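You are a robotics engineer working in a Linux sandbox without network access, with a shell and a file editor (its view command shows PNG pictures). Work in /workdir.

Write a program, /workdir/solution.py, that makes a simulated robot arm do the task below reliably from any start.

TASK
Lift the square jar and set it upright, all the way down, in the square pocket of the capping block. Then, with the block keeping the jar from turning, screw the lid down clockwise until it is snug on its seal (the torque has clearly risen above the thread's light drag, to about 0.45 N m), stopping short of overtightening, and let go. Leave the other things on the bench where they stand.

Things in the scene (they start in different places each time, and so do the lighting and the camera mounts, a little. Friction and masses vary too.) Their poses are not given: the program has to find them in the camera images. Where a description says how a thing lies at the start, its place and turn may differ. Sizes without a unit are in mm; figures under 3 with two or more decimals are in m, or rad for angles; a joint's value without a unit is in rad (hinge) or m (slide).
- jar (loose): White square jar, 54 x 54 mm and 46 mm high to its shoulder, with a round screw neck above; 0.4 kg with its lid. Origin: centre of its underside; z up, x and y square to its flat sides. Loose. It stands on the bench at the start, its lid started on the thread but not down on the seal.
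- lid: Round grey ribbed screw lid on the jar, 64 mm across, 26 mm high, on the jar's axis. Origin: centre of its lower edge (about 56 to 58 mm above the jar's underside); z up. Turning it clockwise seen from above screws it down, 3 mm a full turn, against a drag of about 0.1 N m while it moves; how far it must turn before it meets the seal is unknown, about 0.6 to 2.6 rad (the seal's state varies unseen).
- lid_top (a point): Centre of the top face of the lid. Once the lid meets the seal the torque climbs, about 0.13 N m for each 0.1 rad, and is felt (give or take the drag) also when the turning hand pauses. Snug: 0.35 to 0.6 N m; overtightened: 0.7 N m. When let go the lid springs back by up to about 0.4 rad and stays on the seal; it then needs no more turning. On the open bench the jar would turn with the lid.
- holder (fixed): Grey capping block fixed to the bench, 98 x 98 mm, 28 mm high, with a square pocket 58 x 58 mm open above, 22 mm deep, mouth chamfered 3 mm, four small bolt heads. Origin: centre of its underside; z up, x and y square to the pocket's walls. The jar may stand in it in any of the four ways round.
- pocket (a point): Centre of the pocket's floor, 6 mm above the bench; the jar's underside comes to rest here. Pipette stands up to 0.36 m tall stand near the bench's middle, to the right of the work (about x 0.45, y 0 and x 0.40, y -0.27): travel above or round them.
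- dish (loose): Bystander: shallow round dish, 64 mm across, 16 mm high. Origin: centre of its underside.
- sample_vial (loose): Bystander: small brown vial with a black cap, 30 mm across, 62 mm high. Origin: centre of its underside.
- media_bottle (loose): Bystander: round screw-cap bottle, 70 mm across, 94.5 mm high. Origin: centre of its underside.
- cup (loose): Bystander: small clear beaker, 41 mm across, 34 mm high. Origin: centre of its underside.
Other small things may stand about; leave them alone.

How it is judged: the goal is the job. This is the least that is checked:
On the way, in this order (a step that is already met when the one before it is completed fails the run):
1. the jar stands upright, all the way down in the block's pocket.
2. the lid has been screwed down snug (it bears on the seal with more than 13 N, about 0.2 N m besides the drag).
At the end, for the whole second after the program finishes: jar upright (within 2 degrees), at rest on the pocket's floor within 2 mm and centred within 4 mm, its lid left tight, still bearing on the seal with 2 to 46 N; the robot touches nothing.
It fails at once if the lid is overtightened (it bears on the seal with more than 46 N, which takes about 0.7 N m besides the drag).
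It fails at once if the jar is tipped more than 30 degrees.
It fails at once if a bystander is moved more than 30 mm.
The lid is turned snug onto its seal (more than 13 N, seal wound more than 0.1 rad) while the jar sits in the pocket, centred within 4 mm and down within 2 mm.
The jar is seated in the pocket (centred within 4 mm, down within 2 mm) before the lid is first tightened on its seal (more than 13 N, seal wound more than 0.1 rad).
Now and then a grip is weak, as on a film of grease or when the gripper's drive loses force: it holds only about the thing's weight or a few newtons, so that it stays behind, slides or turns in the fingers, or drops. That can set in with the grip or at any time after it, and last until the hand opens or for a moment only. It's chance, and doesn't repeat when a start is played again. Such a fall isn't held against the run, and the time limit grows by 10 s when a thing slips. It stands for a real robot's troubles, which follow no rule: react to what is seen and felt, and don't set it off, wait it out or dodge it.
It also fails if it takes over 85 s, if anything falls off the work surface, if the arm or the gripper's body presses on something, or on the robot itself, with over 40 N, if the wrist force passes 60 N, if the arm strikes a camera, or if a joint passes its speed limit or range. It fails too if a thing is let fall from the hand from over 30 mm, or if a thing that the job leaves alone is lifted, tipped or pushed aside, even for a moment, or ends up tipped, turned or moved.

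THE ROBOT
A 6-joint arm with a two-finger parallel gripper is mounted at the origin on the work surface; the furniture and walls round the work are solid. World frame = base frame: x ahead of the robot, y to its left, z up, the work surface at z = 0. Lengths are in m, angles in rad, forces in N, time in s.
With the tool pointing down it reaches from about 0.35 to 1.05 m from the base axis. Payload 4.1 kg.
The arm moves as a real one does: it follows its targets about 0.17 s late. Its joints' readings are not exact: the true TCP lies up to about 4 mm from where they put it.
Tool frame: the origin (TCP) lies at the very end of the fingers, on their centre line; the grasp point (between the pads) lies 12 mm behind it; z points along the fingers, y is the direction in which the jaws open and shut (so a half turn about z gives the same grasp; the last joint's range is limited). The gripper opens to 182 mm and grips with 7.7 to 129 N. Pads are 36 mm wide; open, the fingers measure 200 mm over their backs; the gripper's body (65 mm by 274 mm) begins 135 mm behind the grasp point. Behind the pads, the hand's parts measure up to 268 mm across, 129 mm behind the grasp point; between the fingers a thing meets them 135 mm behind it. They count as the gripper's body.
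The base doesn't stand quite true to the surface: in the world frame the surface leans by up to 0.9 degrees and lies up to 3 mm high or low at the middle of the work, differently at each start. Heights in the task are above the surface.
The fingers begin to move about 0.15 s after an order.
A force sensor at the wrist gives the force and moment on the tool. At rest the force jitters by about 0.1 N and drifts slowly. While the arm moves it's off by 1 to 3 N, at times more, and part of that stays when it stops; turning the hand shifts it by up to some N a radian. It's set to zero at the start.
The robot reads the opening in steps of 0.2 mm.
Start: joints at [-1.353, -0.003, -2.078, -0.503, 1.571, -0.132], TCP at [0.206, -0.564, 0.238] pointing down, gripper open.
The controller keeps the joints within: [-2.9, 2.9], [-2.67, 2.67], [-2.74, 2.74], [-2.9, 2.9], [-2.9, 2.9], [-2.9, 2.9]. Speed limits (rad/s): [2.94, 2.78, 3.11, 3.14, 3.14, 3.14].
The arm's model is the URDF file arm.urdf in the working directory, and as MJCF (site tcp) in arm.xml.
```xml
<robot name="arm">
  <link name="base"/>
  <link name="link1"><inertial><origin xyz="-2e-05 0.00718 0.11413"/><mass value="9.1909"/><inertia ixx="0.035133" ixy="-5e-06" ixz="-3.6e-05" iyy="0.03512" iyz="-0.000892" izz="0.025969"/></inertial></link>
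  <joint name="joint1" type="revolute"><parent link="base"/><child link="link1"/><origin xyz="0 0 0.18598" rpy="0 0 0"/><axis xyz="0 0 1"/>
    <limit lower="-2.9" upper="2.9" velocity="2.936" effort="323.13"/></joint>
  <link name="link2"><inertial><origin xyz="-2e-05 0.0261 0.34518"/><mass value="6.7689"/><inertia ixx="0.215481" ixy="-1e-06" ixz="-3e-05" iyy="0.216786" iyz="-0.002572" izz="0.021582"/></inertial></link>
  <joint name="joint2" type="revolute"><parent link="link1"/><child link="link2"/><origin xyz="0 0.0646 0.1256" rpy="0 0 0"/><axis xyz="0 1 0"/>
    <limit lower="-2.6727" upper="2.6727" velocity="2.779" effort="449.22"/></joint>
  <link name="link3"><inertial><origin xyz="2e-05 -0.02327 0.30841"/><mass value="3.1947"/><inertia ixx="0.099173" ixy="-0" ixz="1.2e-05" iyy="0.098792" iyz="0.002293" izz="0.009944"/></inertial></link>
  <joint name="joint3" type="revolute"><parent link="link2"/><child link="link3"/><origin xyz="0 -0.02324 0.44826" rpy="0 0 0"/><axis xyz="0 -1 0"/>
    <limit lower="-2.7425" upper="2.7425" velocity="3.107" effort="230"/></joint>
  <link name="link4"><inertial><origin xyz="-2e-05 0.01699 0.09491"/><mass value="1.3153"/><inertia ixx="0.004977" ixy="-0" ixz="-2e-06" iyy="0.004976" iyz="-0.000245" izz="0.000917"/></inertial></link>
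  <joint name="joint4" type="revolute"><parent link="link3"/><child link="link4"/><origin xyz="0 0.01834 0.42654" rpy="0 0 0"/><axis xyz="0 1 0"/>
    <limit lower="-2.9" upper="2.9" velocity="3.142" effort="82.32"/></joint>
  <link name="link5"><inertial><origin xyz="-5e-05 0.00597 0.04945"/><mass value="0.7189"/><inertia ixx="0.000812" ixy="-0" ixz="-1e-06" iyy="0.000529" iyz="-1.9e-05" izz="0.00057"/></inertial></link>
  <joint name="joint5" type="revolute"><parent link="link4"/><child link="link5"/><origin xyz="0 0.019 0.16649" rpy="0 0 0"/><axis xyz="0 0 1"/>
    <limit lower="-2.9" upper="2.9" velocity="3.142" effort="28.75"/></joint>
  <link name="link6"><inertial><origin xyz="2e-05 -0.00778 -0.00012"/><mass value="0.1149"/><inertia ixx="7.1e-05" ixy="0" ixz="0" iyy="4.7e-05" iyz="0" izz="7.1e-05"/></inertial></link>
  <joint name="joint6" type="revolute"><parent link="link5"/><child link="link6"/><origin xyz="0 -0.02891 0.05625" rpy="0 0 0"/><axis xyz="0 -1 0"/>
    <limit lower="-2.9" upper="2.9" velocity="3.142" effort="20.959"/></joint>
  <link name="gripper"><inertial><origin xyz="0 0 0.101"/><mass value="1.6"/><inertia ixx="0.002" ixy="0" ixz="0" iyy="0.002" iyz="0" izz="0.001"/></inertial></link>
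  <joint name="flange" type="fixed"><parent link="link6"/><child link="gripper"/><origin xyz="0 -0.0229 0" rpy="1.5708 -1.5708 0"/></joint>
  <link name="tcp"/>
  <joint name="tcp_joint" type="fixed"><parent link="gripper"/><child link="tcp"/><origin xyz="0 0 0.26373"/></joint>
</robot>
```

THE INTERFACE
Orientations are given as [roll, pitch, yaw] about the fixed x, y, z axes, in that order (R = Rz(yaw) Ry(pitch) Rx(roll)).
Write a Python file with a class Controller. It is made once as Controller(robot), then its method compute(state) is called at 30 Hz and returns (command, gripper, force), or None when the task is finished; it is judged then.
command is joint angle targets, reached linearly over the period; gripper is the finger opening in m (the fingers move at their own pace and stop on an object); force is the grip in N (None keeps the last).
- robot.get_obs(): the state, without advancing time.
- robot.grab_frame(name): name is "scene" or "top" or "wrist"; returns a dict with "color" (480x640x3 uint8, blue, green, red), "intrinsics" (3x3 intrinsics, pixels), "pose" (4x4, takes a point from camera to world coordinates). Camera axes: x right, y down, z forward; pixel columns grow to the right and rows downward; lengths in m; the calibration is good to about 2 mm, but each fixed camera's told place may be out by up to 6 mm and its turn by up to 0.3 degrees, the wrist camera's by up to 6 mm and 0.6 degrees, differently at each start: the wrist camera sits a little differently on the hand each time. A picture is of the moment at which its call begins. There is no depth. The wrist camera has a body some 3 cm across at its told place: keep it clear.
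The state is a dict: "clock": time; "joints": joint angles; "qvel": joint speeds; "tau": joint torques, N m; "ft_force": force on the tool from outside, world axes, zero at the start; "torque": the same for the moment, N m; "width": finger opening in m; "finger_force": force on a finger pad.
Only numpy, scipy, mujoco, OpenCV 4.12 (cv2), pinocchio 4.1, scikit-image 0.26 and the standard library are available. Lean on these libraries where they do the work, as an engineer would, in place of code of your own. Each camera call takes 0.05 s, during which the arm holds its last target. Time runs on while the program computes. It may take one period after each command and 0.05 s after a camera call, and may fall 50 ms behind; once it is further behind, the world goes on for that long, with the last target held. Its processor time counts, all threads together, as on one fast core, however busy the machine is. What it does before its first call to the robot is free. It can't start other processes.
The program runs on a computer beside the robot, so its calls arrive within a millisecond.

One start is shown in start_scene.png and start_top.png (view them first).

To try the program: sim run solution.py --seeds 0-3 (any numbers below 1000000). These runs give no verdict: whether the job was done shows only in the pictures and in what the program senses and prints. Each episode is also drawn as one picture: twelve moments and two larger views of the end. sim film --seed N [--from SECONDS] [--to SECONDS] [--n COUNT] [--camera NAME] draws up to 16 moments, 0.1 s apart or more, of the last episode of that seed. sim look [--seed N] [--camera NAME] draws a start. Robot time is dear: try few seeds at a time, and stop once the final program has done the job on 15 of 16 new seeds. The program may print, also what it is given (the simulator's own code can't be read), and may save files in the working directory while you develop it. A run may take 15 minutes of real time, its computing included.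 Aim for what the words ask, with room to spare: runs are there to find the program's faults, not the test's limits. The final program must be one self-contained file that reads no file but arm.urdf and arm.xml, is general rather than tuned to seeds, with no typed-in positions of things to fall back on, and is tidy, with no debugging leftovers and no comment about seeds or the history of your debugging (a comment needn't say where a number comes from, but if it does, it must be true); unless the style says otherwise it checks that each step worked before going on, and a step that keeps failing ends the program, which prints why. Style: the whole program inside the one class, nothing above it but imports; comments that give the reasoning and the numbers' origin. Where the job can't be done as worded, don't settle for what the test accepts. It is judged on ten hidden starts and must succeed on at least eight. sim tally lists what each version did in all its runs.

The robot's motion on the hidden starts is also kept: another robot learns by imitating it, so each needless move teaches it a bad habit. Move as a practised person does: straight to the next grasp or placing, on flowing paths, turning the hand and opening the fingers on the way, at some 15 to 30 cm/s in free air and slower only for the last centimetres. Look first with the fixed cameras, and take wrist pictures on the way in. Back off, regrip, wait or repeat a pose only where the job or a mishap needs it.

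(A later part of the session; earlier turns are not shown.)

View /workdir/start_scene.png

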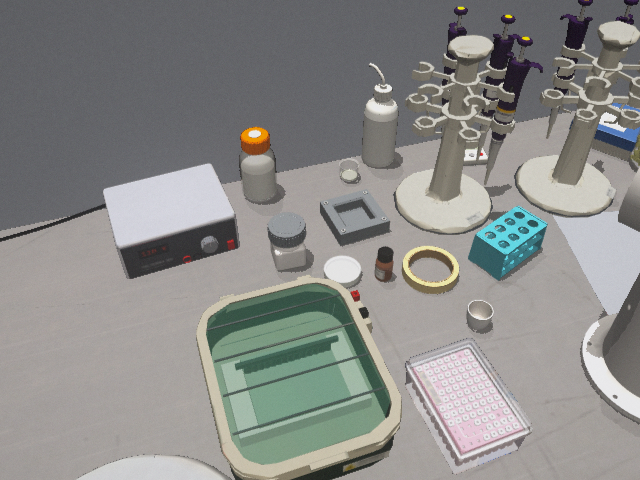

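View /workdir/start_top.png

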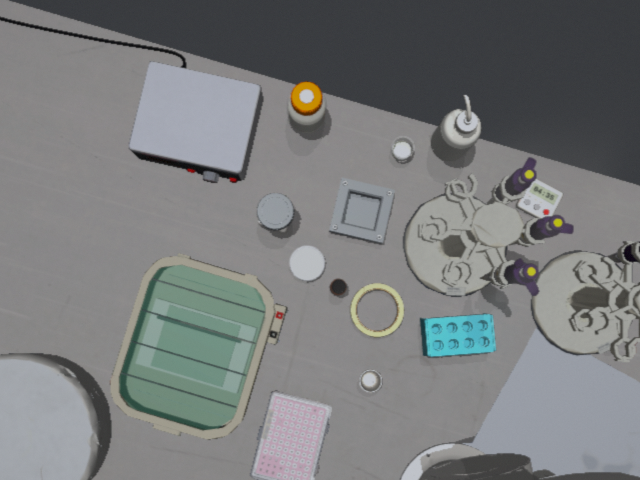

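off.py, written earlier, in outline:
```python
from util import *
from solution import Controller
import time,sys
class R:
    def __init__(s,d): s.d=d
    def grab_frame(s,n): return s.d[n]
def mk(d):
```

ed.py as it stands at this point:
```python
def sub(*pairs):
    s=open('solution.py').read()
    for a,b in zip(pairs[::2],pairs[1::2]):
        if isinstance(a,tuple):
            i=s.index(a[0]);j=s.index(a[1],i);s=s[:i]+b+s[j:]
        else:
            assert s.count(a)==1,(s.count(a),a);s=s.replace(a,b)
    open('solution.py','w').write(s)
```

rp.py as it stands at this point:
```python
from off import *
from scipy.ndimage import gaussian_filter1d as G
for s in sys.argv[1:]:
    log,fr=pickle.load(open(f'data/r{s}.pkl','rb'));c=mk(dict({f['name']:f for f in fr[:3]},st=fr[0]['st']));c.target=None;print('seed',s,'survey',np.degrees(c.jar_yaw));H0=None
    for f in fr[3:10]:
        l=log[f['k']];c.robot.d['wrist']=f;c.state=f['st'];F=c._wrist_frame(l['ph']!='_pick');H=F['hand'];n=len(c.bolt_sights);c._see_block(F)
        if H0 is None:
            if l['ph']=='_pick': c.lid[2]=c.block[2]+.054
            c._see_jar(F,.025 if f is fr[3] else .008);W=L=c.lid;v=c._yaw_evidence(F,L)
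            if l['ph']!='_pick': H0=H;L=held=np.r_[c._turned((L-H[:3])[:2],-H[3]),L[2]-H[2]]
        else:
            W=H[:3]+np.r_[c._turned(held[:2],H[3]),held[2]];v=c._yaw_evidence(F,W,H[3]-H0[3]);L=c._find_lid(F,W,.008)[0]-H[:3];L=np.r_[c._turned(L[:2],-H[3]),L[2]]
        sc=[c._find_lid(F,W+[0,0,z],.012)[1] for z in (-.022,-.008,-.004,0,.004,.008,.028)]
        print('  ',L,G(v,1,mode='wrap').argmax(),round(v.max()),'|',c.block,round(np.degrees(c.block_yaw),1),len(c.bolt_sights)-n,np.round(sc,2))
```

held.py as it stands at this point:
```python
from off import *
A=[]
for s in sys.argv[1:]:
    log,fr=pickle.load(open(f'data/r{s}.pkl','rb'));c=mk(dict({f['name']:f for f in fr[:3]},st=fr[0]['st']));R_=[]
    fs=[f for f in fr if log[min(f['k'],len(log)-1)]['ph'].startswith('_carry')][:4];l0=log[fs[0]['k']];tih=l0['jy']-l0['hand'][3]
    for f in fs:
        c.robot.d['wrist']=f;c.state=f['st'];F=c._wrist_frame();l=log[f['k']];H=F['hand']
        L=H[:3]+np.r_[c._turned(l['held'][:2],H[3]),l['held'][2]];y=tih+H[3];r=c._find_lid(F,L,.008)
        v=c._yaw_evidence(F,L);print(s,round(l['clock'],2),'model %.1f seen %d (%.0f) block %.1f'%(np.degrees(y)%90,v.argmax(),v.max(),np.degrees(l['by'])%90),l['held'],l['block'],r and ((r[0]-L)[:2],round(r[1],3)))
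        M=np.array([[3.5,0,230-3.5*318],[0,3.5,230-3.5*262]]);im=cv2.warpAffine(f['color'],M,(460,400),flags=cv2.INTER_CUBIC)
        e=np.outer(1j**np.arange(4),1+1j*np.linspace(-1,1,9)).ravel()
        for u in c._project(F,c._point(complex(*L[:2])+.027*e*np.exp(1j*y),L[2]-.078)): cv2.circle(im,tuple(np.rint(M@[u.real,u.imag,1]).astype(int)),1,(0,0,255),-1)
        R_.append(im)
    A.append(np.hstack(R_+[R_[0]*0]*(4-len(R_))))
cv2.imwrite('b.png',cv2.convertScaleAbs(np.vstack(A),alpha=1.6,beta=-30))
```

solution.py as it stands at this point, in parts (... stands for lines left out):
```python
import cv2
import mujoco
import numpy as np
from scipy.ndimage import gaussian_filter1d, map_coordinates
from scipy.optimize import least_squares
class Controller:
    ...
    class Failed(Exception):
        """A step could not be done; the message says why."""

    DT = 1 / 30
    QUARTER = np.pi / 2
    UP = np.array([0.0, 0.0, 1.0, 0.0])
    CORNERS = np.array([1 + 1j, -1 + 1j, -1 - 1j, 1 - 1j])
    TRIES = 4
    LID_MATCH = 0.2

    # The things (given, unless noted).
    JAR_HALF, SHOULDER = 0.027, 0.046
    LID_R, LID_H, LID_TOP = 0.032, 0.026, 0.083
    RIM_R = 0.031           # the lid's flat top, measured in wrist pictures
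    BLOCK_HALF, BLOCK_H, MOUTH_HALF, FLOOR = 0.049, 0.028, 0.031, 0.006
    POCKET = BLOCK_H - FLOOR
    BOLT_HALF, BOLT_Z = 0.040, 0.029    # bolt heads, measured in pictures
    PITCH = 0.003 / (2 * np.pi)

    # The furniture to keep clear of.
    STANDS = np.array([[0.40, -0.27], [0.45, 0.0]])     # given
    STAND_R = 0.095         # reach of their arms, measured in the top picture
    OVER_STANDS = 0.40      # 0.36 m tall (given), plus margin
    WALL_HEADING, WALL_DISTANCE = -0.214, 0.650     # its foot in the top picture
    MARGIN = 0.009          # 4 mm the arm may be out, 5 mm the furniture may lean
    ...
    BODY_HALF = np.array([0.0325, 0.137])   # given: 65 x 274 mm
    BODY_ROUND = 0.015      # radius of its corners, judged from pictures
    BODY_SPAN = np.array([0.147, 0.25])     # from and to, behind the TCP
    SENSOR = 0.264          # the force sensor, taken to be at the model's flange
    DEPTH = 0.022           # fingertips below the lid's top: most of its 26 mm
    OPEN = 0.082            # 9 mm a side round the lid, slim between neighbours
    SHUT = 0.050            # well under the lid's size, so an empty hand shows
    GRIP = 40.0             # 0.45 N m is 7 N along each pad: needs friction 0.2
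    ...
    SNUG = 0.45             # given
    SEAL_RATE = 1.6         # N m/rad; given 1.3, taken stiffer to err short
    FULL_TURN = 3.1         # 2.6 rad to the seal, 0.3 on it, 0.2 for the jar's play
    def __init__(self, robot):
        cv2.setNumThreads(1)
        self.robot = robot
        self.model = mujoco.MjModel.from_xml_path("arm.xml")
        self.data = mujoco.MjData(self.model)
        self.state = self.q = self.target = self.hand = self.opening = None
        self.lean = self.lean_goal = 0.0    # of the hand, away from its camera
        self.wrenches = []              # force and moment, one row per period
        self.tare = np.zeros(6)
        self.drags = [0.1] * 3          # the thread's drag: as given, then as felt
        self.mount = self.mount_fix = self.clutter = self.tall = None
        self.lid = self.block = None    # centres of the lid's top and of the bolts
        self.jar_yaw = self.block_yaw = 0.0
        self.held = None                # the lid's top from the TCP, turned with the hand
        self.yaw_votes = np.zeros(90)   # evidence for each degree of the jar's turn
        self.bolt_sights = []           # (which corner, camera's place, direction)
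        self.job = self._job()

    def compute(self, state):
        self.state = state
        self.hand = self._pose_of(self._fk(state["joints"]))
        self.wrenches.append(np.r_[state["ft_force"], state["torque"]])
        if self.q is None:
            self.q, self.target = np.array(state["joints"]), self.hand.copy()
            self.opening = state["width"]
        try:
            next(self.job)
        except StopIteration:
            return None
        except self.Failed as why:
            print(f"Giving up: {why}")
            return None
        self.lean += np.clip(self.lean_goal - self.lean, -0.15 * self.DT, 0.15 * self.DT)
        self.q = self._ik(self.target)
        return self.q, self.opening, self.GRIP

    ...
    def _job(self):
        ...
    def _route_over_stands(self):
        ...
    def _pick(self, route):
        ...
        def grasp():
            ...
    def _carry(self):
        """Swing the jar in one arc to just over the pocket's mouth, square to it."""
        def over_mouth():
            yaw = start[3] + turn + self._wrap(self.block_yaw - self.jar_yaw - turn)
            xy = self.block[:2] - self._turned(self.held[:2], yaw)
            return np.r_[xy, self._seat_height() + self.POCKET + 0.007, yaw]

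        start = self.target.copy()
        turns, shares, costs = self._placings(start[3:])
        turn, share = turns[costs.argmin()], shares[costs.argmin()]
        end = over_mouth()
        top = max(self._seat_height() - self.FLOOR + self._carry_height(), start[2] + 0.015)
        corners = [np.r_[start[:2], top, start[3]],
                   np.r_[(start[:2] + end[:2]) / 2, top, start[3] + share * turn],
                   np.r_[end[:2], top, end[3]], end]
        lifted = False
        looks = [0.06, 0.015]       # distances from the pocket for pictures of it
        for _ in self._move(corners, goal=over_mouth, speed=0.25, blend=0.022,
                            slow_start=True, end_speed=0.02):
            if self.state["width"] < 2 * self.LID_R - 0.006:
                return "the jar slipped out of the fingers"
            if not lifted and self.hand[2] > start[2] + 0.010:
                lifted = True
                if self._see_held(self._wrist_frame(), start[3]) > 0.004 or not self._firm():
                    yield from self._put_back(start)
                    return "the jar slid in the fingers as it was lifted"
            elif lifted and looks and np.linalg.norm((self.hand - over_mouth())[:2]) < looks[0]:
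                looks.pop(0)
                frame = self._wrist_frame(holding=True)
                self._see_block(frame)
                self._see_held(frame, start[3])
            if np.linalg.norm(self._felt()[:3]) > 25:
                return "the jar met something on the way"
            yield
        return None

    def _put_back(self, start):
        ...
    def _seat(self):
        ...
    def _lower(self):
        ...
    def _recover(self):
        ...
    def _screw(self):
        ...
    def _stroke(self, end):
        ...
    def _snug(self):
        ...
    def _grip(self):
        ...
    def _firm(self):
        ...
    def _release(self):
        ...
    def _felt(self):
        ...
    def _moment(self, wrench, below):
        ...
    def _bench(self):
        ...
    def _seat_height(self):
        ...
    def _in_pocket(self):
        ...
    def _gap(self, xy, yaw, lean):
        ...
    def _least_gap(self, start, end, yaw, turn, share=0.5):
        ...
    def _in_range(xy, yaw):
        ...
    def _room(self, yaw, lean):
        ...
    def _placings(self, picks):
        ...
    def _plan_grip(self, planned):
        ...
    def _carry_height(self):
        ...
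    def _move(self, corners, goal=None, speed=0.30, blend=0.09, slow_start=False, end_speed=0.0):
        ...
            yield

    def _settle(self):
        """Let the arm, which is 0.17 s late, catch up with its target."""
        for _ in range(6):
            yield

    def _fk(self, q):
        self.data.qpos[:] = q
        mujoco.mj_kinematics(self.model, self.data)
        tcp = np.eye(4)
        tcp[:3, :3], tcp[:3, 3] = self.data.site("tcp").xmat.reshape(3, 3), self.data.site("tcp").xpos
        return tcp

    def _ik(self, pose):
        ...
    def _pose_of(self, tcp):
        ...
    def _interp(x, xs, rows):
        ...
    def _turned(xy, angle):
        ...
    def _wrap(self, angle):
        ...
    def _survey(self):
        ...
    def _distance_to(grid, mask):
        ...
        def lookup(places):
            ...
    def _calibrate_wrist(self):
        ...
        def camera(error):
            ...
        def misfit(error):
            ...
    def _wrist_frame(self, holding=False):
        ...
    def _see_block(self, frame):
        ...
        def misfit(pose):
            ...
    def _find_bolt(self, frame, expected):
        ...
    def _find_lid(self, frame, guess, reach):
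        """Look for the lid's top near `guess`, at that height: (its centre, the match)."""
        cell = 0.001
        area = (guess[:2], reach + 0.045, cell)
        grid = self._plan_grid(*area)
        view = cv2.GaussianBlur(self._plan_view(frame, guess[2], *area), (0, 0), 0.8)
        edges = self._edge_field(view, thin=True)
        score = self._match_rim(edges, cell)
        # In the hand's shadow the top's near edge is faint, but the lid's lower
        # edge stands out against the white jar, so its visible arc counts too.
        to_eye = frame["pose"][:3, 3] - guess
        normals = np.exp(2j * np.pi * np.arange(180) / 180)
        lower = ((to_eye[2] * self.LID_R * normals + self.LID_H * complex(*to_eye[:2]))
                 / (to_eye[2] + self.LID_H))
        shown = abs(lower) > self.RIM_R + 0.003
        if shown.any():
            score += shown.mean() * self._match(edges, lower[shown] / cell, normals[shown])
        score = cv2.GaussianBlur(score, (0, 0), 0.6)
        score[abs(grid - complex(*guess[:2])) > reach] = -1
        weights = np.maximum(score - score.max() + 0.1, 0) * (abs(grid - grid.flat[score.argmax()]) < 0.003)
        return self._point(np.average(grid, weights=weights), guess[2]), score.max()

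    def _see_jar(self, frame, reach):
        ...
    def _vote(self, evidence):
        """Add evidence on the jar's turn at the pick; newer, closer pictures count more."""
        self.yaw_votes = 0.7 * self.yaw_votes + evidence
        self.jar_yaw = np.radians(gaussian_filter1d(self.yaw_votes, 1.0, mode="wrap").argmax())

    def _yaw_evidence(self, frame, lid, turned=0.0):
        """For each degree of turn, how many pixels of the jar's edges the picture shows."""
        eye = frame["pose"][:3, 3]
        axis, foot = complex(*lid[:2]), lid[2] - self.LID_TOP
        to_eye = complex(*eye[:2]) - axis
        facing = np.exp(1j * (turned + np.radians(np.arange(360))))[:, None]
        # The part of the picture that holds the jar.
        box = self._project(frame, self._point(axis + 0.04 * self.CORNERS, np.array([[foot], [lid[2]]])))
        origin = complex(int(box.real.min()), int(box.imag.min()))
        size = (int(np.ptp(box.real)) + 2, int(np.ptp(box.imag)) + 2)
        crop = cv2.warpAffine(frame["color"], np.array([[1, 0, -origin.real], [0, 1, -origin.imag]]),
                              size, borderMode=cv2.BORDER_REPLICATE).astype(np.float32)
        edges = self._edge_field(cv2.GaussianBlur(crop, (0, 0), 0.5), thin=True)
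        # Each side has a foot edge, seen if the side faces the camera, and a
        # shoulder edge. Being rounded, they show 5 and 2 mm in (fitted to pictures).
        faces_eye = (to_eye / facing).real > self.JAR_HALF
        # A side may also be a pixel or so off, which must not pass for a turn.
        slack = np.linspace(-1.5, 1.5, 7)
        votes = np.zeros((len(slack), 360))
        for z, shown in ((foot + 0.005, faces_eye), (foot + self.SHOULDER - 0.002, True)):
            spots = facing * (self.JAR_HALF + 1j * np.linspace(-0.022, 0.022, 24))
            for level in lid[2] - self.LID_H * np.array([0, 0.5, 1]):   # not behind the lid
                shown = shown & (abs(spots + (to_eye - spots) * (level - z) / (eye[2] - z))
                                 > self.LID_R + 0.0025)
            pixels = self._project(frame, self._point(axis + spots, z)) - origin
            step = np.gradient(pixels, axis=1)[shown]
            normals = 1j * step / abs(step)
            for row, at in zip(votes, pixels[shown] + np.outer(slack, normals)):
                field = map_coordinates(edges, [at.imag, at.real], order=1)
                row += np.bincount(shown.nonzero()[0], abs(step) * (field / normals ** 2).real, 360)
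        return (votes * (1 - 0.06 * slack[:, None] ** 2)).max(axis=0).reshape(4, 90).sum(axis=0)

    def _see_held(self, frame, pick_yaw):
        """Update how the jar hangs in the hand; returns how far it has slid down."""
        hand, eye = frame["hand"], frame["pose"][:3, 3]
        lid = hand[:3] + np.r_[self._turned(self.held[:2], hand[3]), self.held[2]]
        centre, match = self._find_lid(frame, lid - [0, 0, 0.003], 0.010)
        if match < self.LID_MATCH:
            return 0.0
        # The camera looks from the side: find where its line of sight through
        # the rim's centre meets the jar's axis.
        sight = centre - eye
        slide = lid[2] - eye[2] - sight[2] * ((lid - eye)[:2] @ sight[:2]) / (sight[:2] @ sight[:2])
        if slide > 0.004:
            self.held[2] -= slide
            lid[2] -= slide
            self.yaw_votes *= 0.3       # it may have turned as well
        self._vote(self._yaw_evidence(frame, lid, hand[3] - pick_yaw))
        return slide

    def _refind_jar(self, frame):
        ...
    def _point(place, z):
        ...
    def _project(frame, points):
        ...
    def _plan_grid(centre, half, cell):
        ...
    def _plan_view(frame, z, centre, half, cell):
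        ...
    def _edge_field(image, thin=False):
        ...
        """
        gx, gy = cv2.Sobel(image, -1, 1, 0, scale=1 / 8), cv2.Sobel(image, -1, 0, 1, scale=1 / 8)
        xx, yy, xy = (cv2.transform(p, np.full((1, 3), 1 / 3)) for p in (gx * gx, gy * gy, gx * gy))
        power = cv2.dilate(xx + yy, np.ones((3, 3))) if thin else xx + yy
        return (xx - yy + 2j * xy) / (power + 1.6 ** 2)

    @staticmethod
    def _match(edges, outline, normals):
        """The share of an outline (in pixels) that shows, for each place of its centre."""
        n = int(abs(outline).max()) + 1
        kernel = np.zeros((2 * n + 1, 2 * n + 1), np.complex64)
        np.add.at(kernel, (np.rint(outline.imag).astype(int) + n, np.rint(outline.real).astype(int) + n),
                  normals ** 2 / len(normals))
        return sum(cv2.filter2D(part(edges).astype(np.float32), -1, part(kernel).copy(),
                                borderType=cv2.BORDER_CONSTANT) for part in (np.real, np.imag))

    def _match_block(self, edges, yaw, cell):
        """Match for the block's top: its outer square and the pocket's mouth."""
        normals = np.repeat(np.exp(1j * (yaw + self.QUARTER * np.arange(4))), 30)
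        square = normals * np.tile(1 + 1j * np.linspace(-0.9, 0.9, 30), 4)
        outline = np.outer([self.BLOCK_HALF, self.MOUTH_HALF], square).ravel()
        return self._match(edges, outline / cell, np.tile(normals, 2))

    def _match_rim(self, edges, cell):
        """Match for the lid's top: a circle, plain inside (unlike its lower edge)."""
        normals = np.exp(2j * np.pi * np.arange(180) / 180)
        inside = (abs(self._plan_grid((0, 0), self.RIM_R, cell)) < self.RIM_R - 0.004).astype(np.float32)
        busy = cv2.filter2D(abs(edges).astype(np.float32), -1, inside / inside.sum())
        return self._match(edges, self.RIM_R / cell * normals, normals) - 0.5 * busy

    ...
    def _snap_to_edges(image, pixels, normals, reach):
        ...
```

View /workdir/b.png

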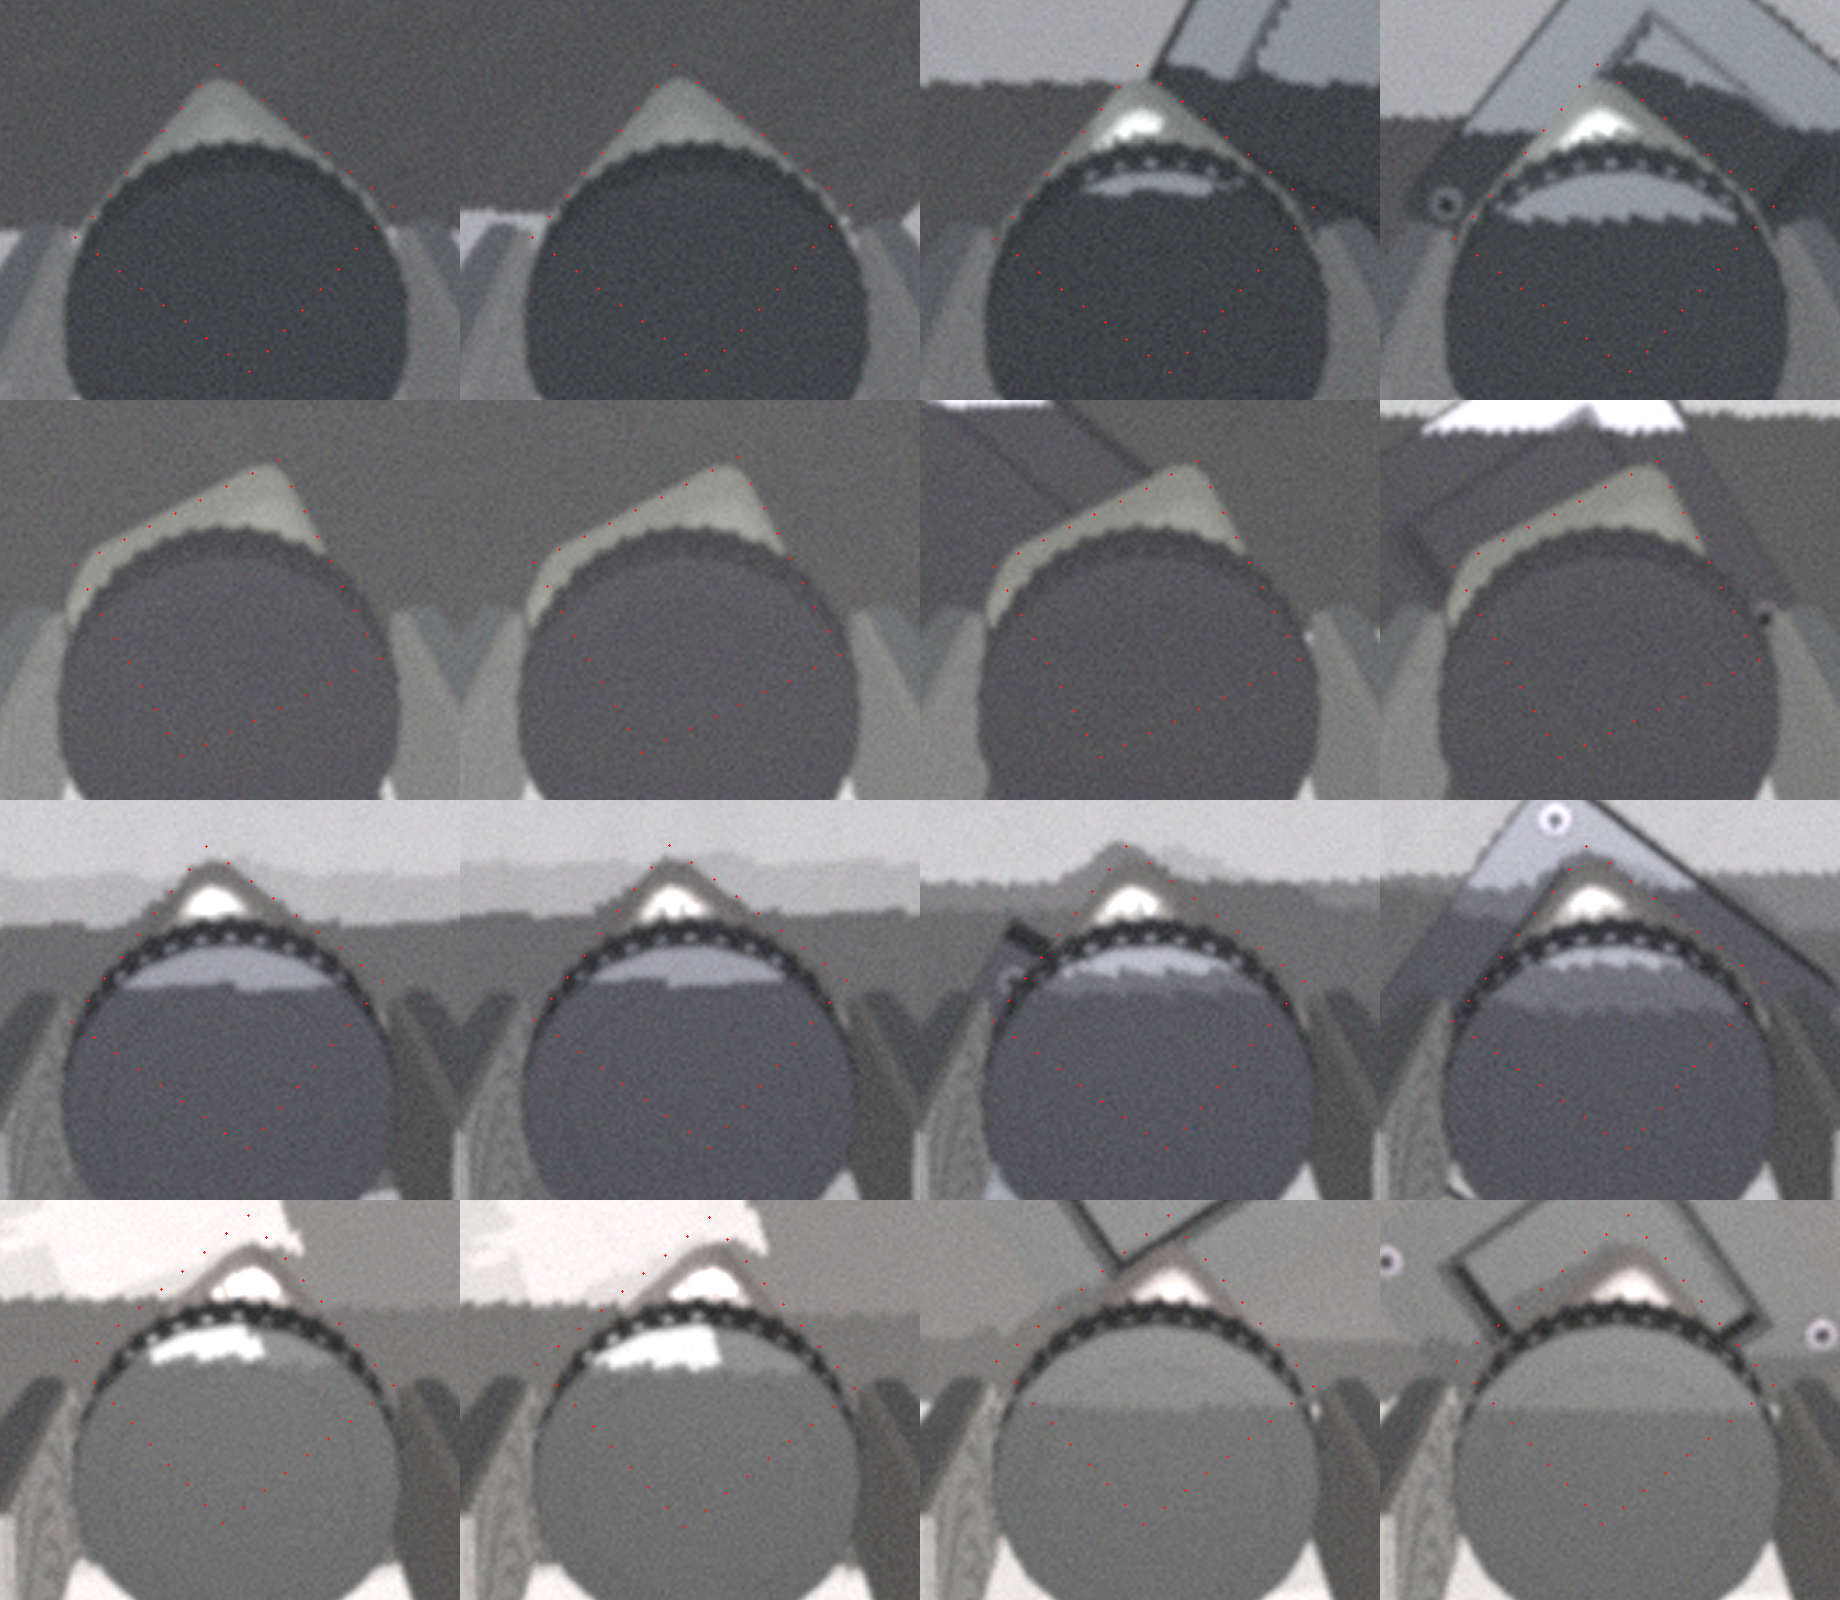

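```bash
cd /workdir; cat > ba.py <<'E'
from off import *
from scipy.optimize import least_squares
O=[];X0=[];S=sys.argv[1:]
for n,s in enumerate(S):
    log,fr=pickle.load(open(f'data/r{s}.pkl','rb'));c=mk(dict({f['name']:f for f in fr[:3]},st=fr[0]['st']));c.target=None
    for f in fr[3:10]:
        l=log[f['k']];c.robot.d['wrist']=f;c.state=f['st'];F=c._wrist_frame(l['ph']!='_pick');m=len(c.bolt_sights);c._see_block(F)
        for co,e,d in c.bolt_sights[m:]: O.append((n,co,f['st']['joints'],f['st']['qvel'],c.mount,c._project(F,e+d),F['intrinsics']))
    X0+=[*c.block,c.block_yaw]
    print((F['pose']-c._fk(f['st']['joints'])@c.mount)[:3,3])
def res(x,use):
    g=x[:4]*use;r=[]
    for n,co,q,v,M,u,K in O:
        b=x[4+4*n:8+4*n];p=c._project(dict(pose=c._fk(q+v*g[0])@M,intrinsics=K),c._point(complex(*b[:2])+(.04+g[1])*co*np.exp(1j*b[3]),b[2]));c0=complex(K[0,2],K[1,2]);p=c0+(p-c0)*(1+g[3]+g[2]*abs((p-c0)/K[0,0])**2)
        r+=[(p-u).real,(p-u).imag]
    return np.array(r)
for use in ([0,0,0,0],[1,0,0,0],[0,1,0,0],[0,0,1,0],[0,0,0,1],[1,1,1,1]):
    r=least_squares(res,np.r_[0,0,0,0,X0],args=(use,),x_scale=.001);print(use,r.x[:4],np.std(r.fun).round(3),r.x[6::4])
E
python3 ba.py 0 1 2 3 4 5
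```

```text
[ 0. -0.  0.]
[-0.  0. -0.]
[-0. -0.  0.]
[-0.  0. -0.]
[ 0. -0.  0.]
[-0. -0.  0.]
[0, 0, 0, 0] [-7.2399  2.067  -1.0392  4.0522] 0.931 [0.0333 0.0312 0.0299 0.0319 0.0335 0.0314]
[1, 0, 0, 0] [-0.0045  3.3241 -1.1188  7.5694] 0.855 [0.0332 0.0314 0.029  0.0319 0.0369 0.0322]
[0, 1, 0, 0] [-5.7905  0.0006 -8.5269 -3.2449] 0.794 [0.0326 0.0304 0.0282 0.0305 0.0295 0.0311]
[0, 0, 1, 0] [16.1694  0.2911 -0.0122 -7.285 ] 0.915 [0.0344 0.0325 0.0312 0.0334 0.0337 0.0337]
[0, 0, 0, 1] [-5.3246  7.2481 -9.4223 -0.0027] 0.928 [0.0342 0.0318 0.0308 0.0326 0.0348 0.0322]
[1, 1, 1, 1] [-0.0034  0.0006 -0.0095 -0.0012] 0.713 [0.0338 0.0319 0.0288 0.0319 0.0328 0.0337]
```

```bash
cd /workdir; python3 - <<'E'
from ed import sub
sub("BOLT_Z = 0.040, 0.029    #","BOLT_Z = 0.0404, 0.030   #",
("        shown = abs(lower) > self.RIM_R","        score = cv2.GaussianBlur(score"),'''        shown = abs(lower) > self.RIM_R + 0.003
        if shown.any():
            # The ribbed side between the two edges is darker than top and jar.
            arcs = np.r_[lower[shown], self.RIM_R * normals[shown]]
            brighter = np.r_[normals[shown], -normals[shown]]
            dy, dx = np.gradient(view.mean(axis=2))
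            uphill = abs(edges) * np.exp(1j * np.arctan2(dy, dx))
            score += 1.5 * shown.mean() * self._match(uphill, arcs / cell, brighter)
''',
"def _match(edges, outline, normals)","def _match(edges, outline, expected)",
"normals ** 2 / len(normals))","expected / len(expected))",
"np.tile(normals, 2))","np.tile(normals, 2) ** 2)","normals, normals) - 0.5","normals, normals ** 2) - 0.5",
("        # A side may also be a pixel","        for z, shown in"),'''        votes = np.zeros((len(self.SLACK), 360))
''',
("            for row, at in zip(votes","    def _see_held"),'''            shift = (self._project(frame, self._point(axis + 0.001 * to_eye / abs(to_eye), z))
                     - self._project(frame, self._point(axis, z))) / 0.001
            for row, at in zip(votes, np.add.outer(self.SLACK * shift, pixels[shown])):
                field = map_coordinates(edges, [at.imag, at.real], order=1)
                row += np.bincount(shown.nonzero()[0], abs(step) * (field / normals ** 2).real, 360)
        return votes.reshape(-1, 4, 90).sum(axis=1) * (1 - (self.SLACK[:, None] / 0.007) ** 2)

''',
'''"""For each degree of turn, how many pixels of the jar's edges the picture shows."""''',
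'''"""How many pixels of the jar's edges show, for each slack and degree of turn.

        The slack is how much nearer the camera the body appears than the lid
        suggests, as when the jar is a little lower or not quite plumb.
        """''',
"    LID_MATCH = 0.2\n","    LID_MATCH = 0.2         # least outline match that passes for the lid\n    SLACK = np.linspace(-0.003, 0.003, 13)\n",
"0.7 * self.yaw_votes + evidence\n","0.7 * self.yaw_votes + evidence.max(axis=0)\n",
"        self._vote(self._yaw_evidence(frame, lid, hand[3] - pick_yaw))\n",
'''        evidence = self._yaw_evidence(frame, lid, hand[3] - pick_yaw)
        self._vote(evidence)
        self.slack_votes += evidence[:, round(np.degrees(self.jar_yaw))]
''',
"            xy = self.block[:2] - self._turned(self.held[:2], yaw)\n","            foot = self.held[:2] + [self.SLACK[self.slack_votes.argmax()], 0]\n            xy = self.block[:2] - self._turned(foot, yaw)\n",
"        start = self.target.copy()\n","        start = self.target.copy()\n        self.slack_votes = -abs(self.SLACK)\n",
"        self.bolt_sights = []  ","        self.slack_votes = None         # and for where its foot hangs\n        self.bolt_sights = []  ",
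'''        self.q = self._ik(self.target)
        return self.q, self.opening''','''        q = self._ik(self.target)
        command, self.q = q + self._unstick(q - self.q), q
        return command, self.opening''',
"    def _fk(self",'''    def _unstick(self, step):
        """A fading lead for each joint that has just reversed.

        Friction holds such a joint until its servo is about 0.01 rad behind
        (seen in the joint readings), which pulls the hand up to 6 mm off its path.
        """
        self.senses = np.where(abs(step) > 1e-4, np.sign(step), self.senses)
        self.senses_taken += (self.senses - self.senses_taken) * self.DT / 0.3
        return np.array([0.008, 0.007, 0.009, 0.008, 0, 0]) * (self.senses - self.senses_taken) / 2

    def _fk(self''',
"        self.wrenches = []  ","        self.senses, self.senses_taken = np.zeros(6), np.zeros(6)   # of the joints' motion\n        self.wrenches = []  ")
E
sed -i "s/print('  ',L,G(v,1,mode='wrap').argmax()/print('  ',L,(c.SLACK[v.max(1).argmax()]*1e3).round(1),G(v.max(0),1,mode='wrap').argmax()/" rp.py; sed -i 's/v=c._yaw_evidence(F,L);/v=c._yaw_evidence(F,L).max(0);/' held.py; python3 rp.py 0 1 2 3 4 5
```

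```text
seed 0 survey 3.0000000000000004
   [0.4675 0.4169 0.0852] 2.0 57 9 | [0.598  0.1997 0.0312] 69.8 4 [0.01 0.01 0.01 0.01 0.01 0.01 0.02]
   [0.463  0.422  0.0859] -1.0 3 37 | [0.5954 0.1992 0.0319] 69.8 4 [0.7  0.7  0.71 0.72 0.68 0.66 0.45]
   [0.4613 0.4208 0.0871] 0.0 5 35 | [0.5934 0.1989 0.0331] 70.1 1 [0.3  0.46 0.51 0.54 0.48 0.4  0.21]
   [ 0.0004 -0.0002  0.0209] -0.5 5 46 | [0.5934 0.1989 0.0331] 70.1 0 [0.29 0.46 0.59 0.58 0.43 0.35 0.22]
   [ 0.0002 -0.0001  0.0209] -0.5 3 48 | [0.5934 0.1989 0.0331] 70.1 0 [0.28 0.45 0.62 0.63 0.49 0.32 0.2 ]
   [ 0.0005 -0.0003  0.0209] -0.5 5 45 | [0.5959 0.1984 0.0339] 69.8 2 [0.29 0.5  0.66 0.66 0.5  0.32 0.22]
   [ 0.0006 -0.0002  0.0209] -0.5 4 44 | [0.5966 0.1981 0.0332] 69.6 2 [0.36 0.53 0.67 0.69 0.52 0.39 0.22]
seed 1 survey 49.0
   [0.5422 0.1515 0.0843] -1.5 11 4 | [0.4685 0.2771 0.0303] 17.4 4 [0.34 0.45 0.46 0.44 0.43 0.43 0.32]
   [0.5421 0.1521 0.0847] 0.0 50 10 | [0.4682 0.2771 0.0307] 17.5 3 [0.35 0.51 0.54 0.58 0.53 0.51 0.33]
   [0.5426 0.152  0.0849] 0.0 48 20 | [0.4681 0.2769 0.0309] 17.5 2 [0.43 0.66 0.72 0.72 0.65 0.57 0.38]
   [-0.0002  0.      0.0214] 0.0 50 42 | [0.4679 0.2766 0.0307] 17.5 1 [0.42 0.66 0.76 0.72 0.54 0.42 0.25]
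   [ 0.     -0.      0.0214] -1.5 50 44 | [0.468  0.2765 0.031 ] 17.6 3 [0.44 0.67 0.77 0.71 0.5  0.39 0.28]
   [-0.0006 -0.      0.0214] -1.0 48 52 | [0.4674 0.2765 0.0309] 17.6 2 [0.5  0.7  0.76 0.68 0.5  0.41 0.22]
   [-0.0005 -0.      0.0214] -1.0 49 66 | [0.4671 0.2764 0.0307] 17.7 2 [0.43 0.65 0.71 0.66 0.49 0.4  0.21]
seed 2 survey 14.999999999999998
   [0.5443 0.3028 0.0835] 0.5 13 12 | [0.5046 0.1747 0.0295] 73.2 4 [0.67 0.69 0.71 0.73 0.7  0.7  0.58]
   [0.5428 0.3033 0.0831] 0.5 14 9 | [0.5035 0.1752 0.0291] 73.2 3 [0.5  0.59 0.64 0.68 0.66 0.64 0.39]
   [0.5412 0.303  0.083 ] 0.5 14 12 | [0.5022 0.1753 0.029 ] 73.2 2 [0.49 0.72 0.77 0.82 0.69 0.62 0.34]
   [-0.0002  0.      0.0221] 1.0 17 29 | [0.5015 0.175  0.0297] 73.2 2 [0.44 0.54 0.68 0.73 0.63 0.49 0.27]
   [-0.0003  0.      0.0221] 1.0 17 27 | [0.5015 0.1747 0.03  ] 73.2 2 [0.44 0.55 0.67 0.73 0.63 0.51 0.3 ]
   [-0.0001  0.0003  0.0221] -0.5 14 36 | [0.5022 0.1735 0.0299] 73.3 2 [0.48 0.54 0.65 0.7  0.6  0.47 0.26]
   [-0.0001  0.0003  0.0221] -0.5 13 41 | [0.5028 0.1727 0.0295] 73.3 1 [0.53 0.64 0.72 0.73 0.58 0.44 0.3 ]
seed 3 survey 42.0
   [0.5654 0.1849 0.084 ] 0.5 41 6 | [0.504 0.308 0.03 ] 5.0 0 [0.25 0.26 0.27 0.28 0.29 0.29 0.21]
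   [0.5641 0.1843 0.084 ] 1.5 44 13 | [0.5   0.306 0.03 ] 5.0 0 [0.28 0.32 0.33 0.31 0.28 0.25 0.15]
   [0.5637 0.1845 0.0843] 1.5 41 29 | [0.5017 0.306  0.0303] 3.0 3 [0.38 0.5  0.54 0.53 0.44 0.42 0.3 ]
   [-0.0003 -0.0002  0.0201] 1.5 41 61 | [0.5015 0.3055 0.0308] 2.9 2 [0.37 0.61 0.7  0.64 0.5  0.44 0.23]
   [-0.     -0.0001  0.0201] 0.5 42 64 | [0.5014 0.3052 0.0305] 2.9 3 [0.39 0.62 0.71 0.64 0.5  0.4  0.22]
   [-0.0002  0.0002  0.0201] 1.5 41 57 | [0.5017 0.305  0.0309] 3.0 1 [0.36 0.65 0.71 0.64 0.5  0.42 0.21]
   [-0.0002  0.0002  0.0201] 1.5 41 60 | [0.5011 0.3052 0.0309] 3.1 1 [0.38 0.69 0.75 0.63 0.48 0.41 0.23]
seed 4 survey 48.00000000000001
   [0.5193 0.3213 0.084 ] 0.5 61 4 | [0.494 0.158 0.03 ] 70.0 0 [0.52 0.38 0.42 0.45 0.45 0.44 0.31]
   [0.5175 0.3184 0.0846] -3.0 0 0 | [0.4901 0.1577 0.0306] 72.6 3 [0.5  0.38 0.39 0.39 0.42 0.41 0.41]
   [0.5177 0.3184 0.0846] 0.5 49 18 | [0.4901 0.1577 0.0306] 72.6 0 [0.38 0.5  0.58 0.67 0.72 0.67 0.41]
   [-0.0011  0.0004  0.0182] 0.5 47 37 | [0.4901 0.1577 0.0306] 72.6 0 [0.44 0.6  0.74 0.79 0.66 0.48 0.37]
   [-0.0011  0.0003  0.0182] 0.0 49 38 | [0.4901 0.1577 0.0306] 72.6 0 [0.47 0.61 0.77 0.82 0.7  0.52 0.34]
   [-0.0011  0.0003  0.0182] 1.0 45 25 | [0.4901 0.1577 0.0306] 72.6 0 [0.44 0.59 0.71 0.74 0.63 0.52 0.37]
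   [-0.0011  0.0004  0.0182] 0.0 45 30 | [0.4912 0.1566 0.0297] 72.5 1 [0.46 0.58 0.7  0.74 0.63 0.55 0.37]
seed 5 survey 24.000000000000004
   [0.6293 0.1731 0.0849] 0.5 22 12 | [0.4601 0.3413 0.0309] 80.9 4 [0.67 0.66 0.66 0.65 0.62 0.6  0.47]
   [0.6279 0.1749 0.0862] -0.5 25 16 | [0.4599 0.3412 0.0322] 80.9 4 [0.57 0.64 0.68 0.67 0.61 0.59 0.45]
   [0.6278 0.1737 0.0866] -1.0 24 17 | [0.4598 0.341  0.0326] 80.9 2 [0.51 0.66 0.64 0.64 0.56 0.54 0.37]
   [0.0001 0.0008 0.0183] 0.0 19 31 | [0.4597 0.3407 0.0324] 80.9 2 [0.5  0.84 0.79 0.63 0.5  0.43 0.36]
   [0.     0.001  0.0183] 0.0 21 31 | [0.4597 0.3407 0.0323] 80.9 2 [0.47 0.81 0.76 0.61 0.49 0.42 0.36]
   [-0.0002  0.0006  0.0183] 0.0 19 30 | [0.4573 0.3401 0.0326] 81.0 3 [0.61 0.84 0.74 0.6  0.49 0.46 0.37]
   [-0.0001  0.0006  0.0183] 0.0 19 23 | [0.4569 0.34   0.0319] 81.3 3 [0.57 0.82 0.73 0.58 0.46 0.42 0.33]
```

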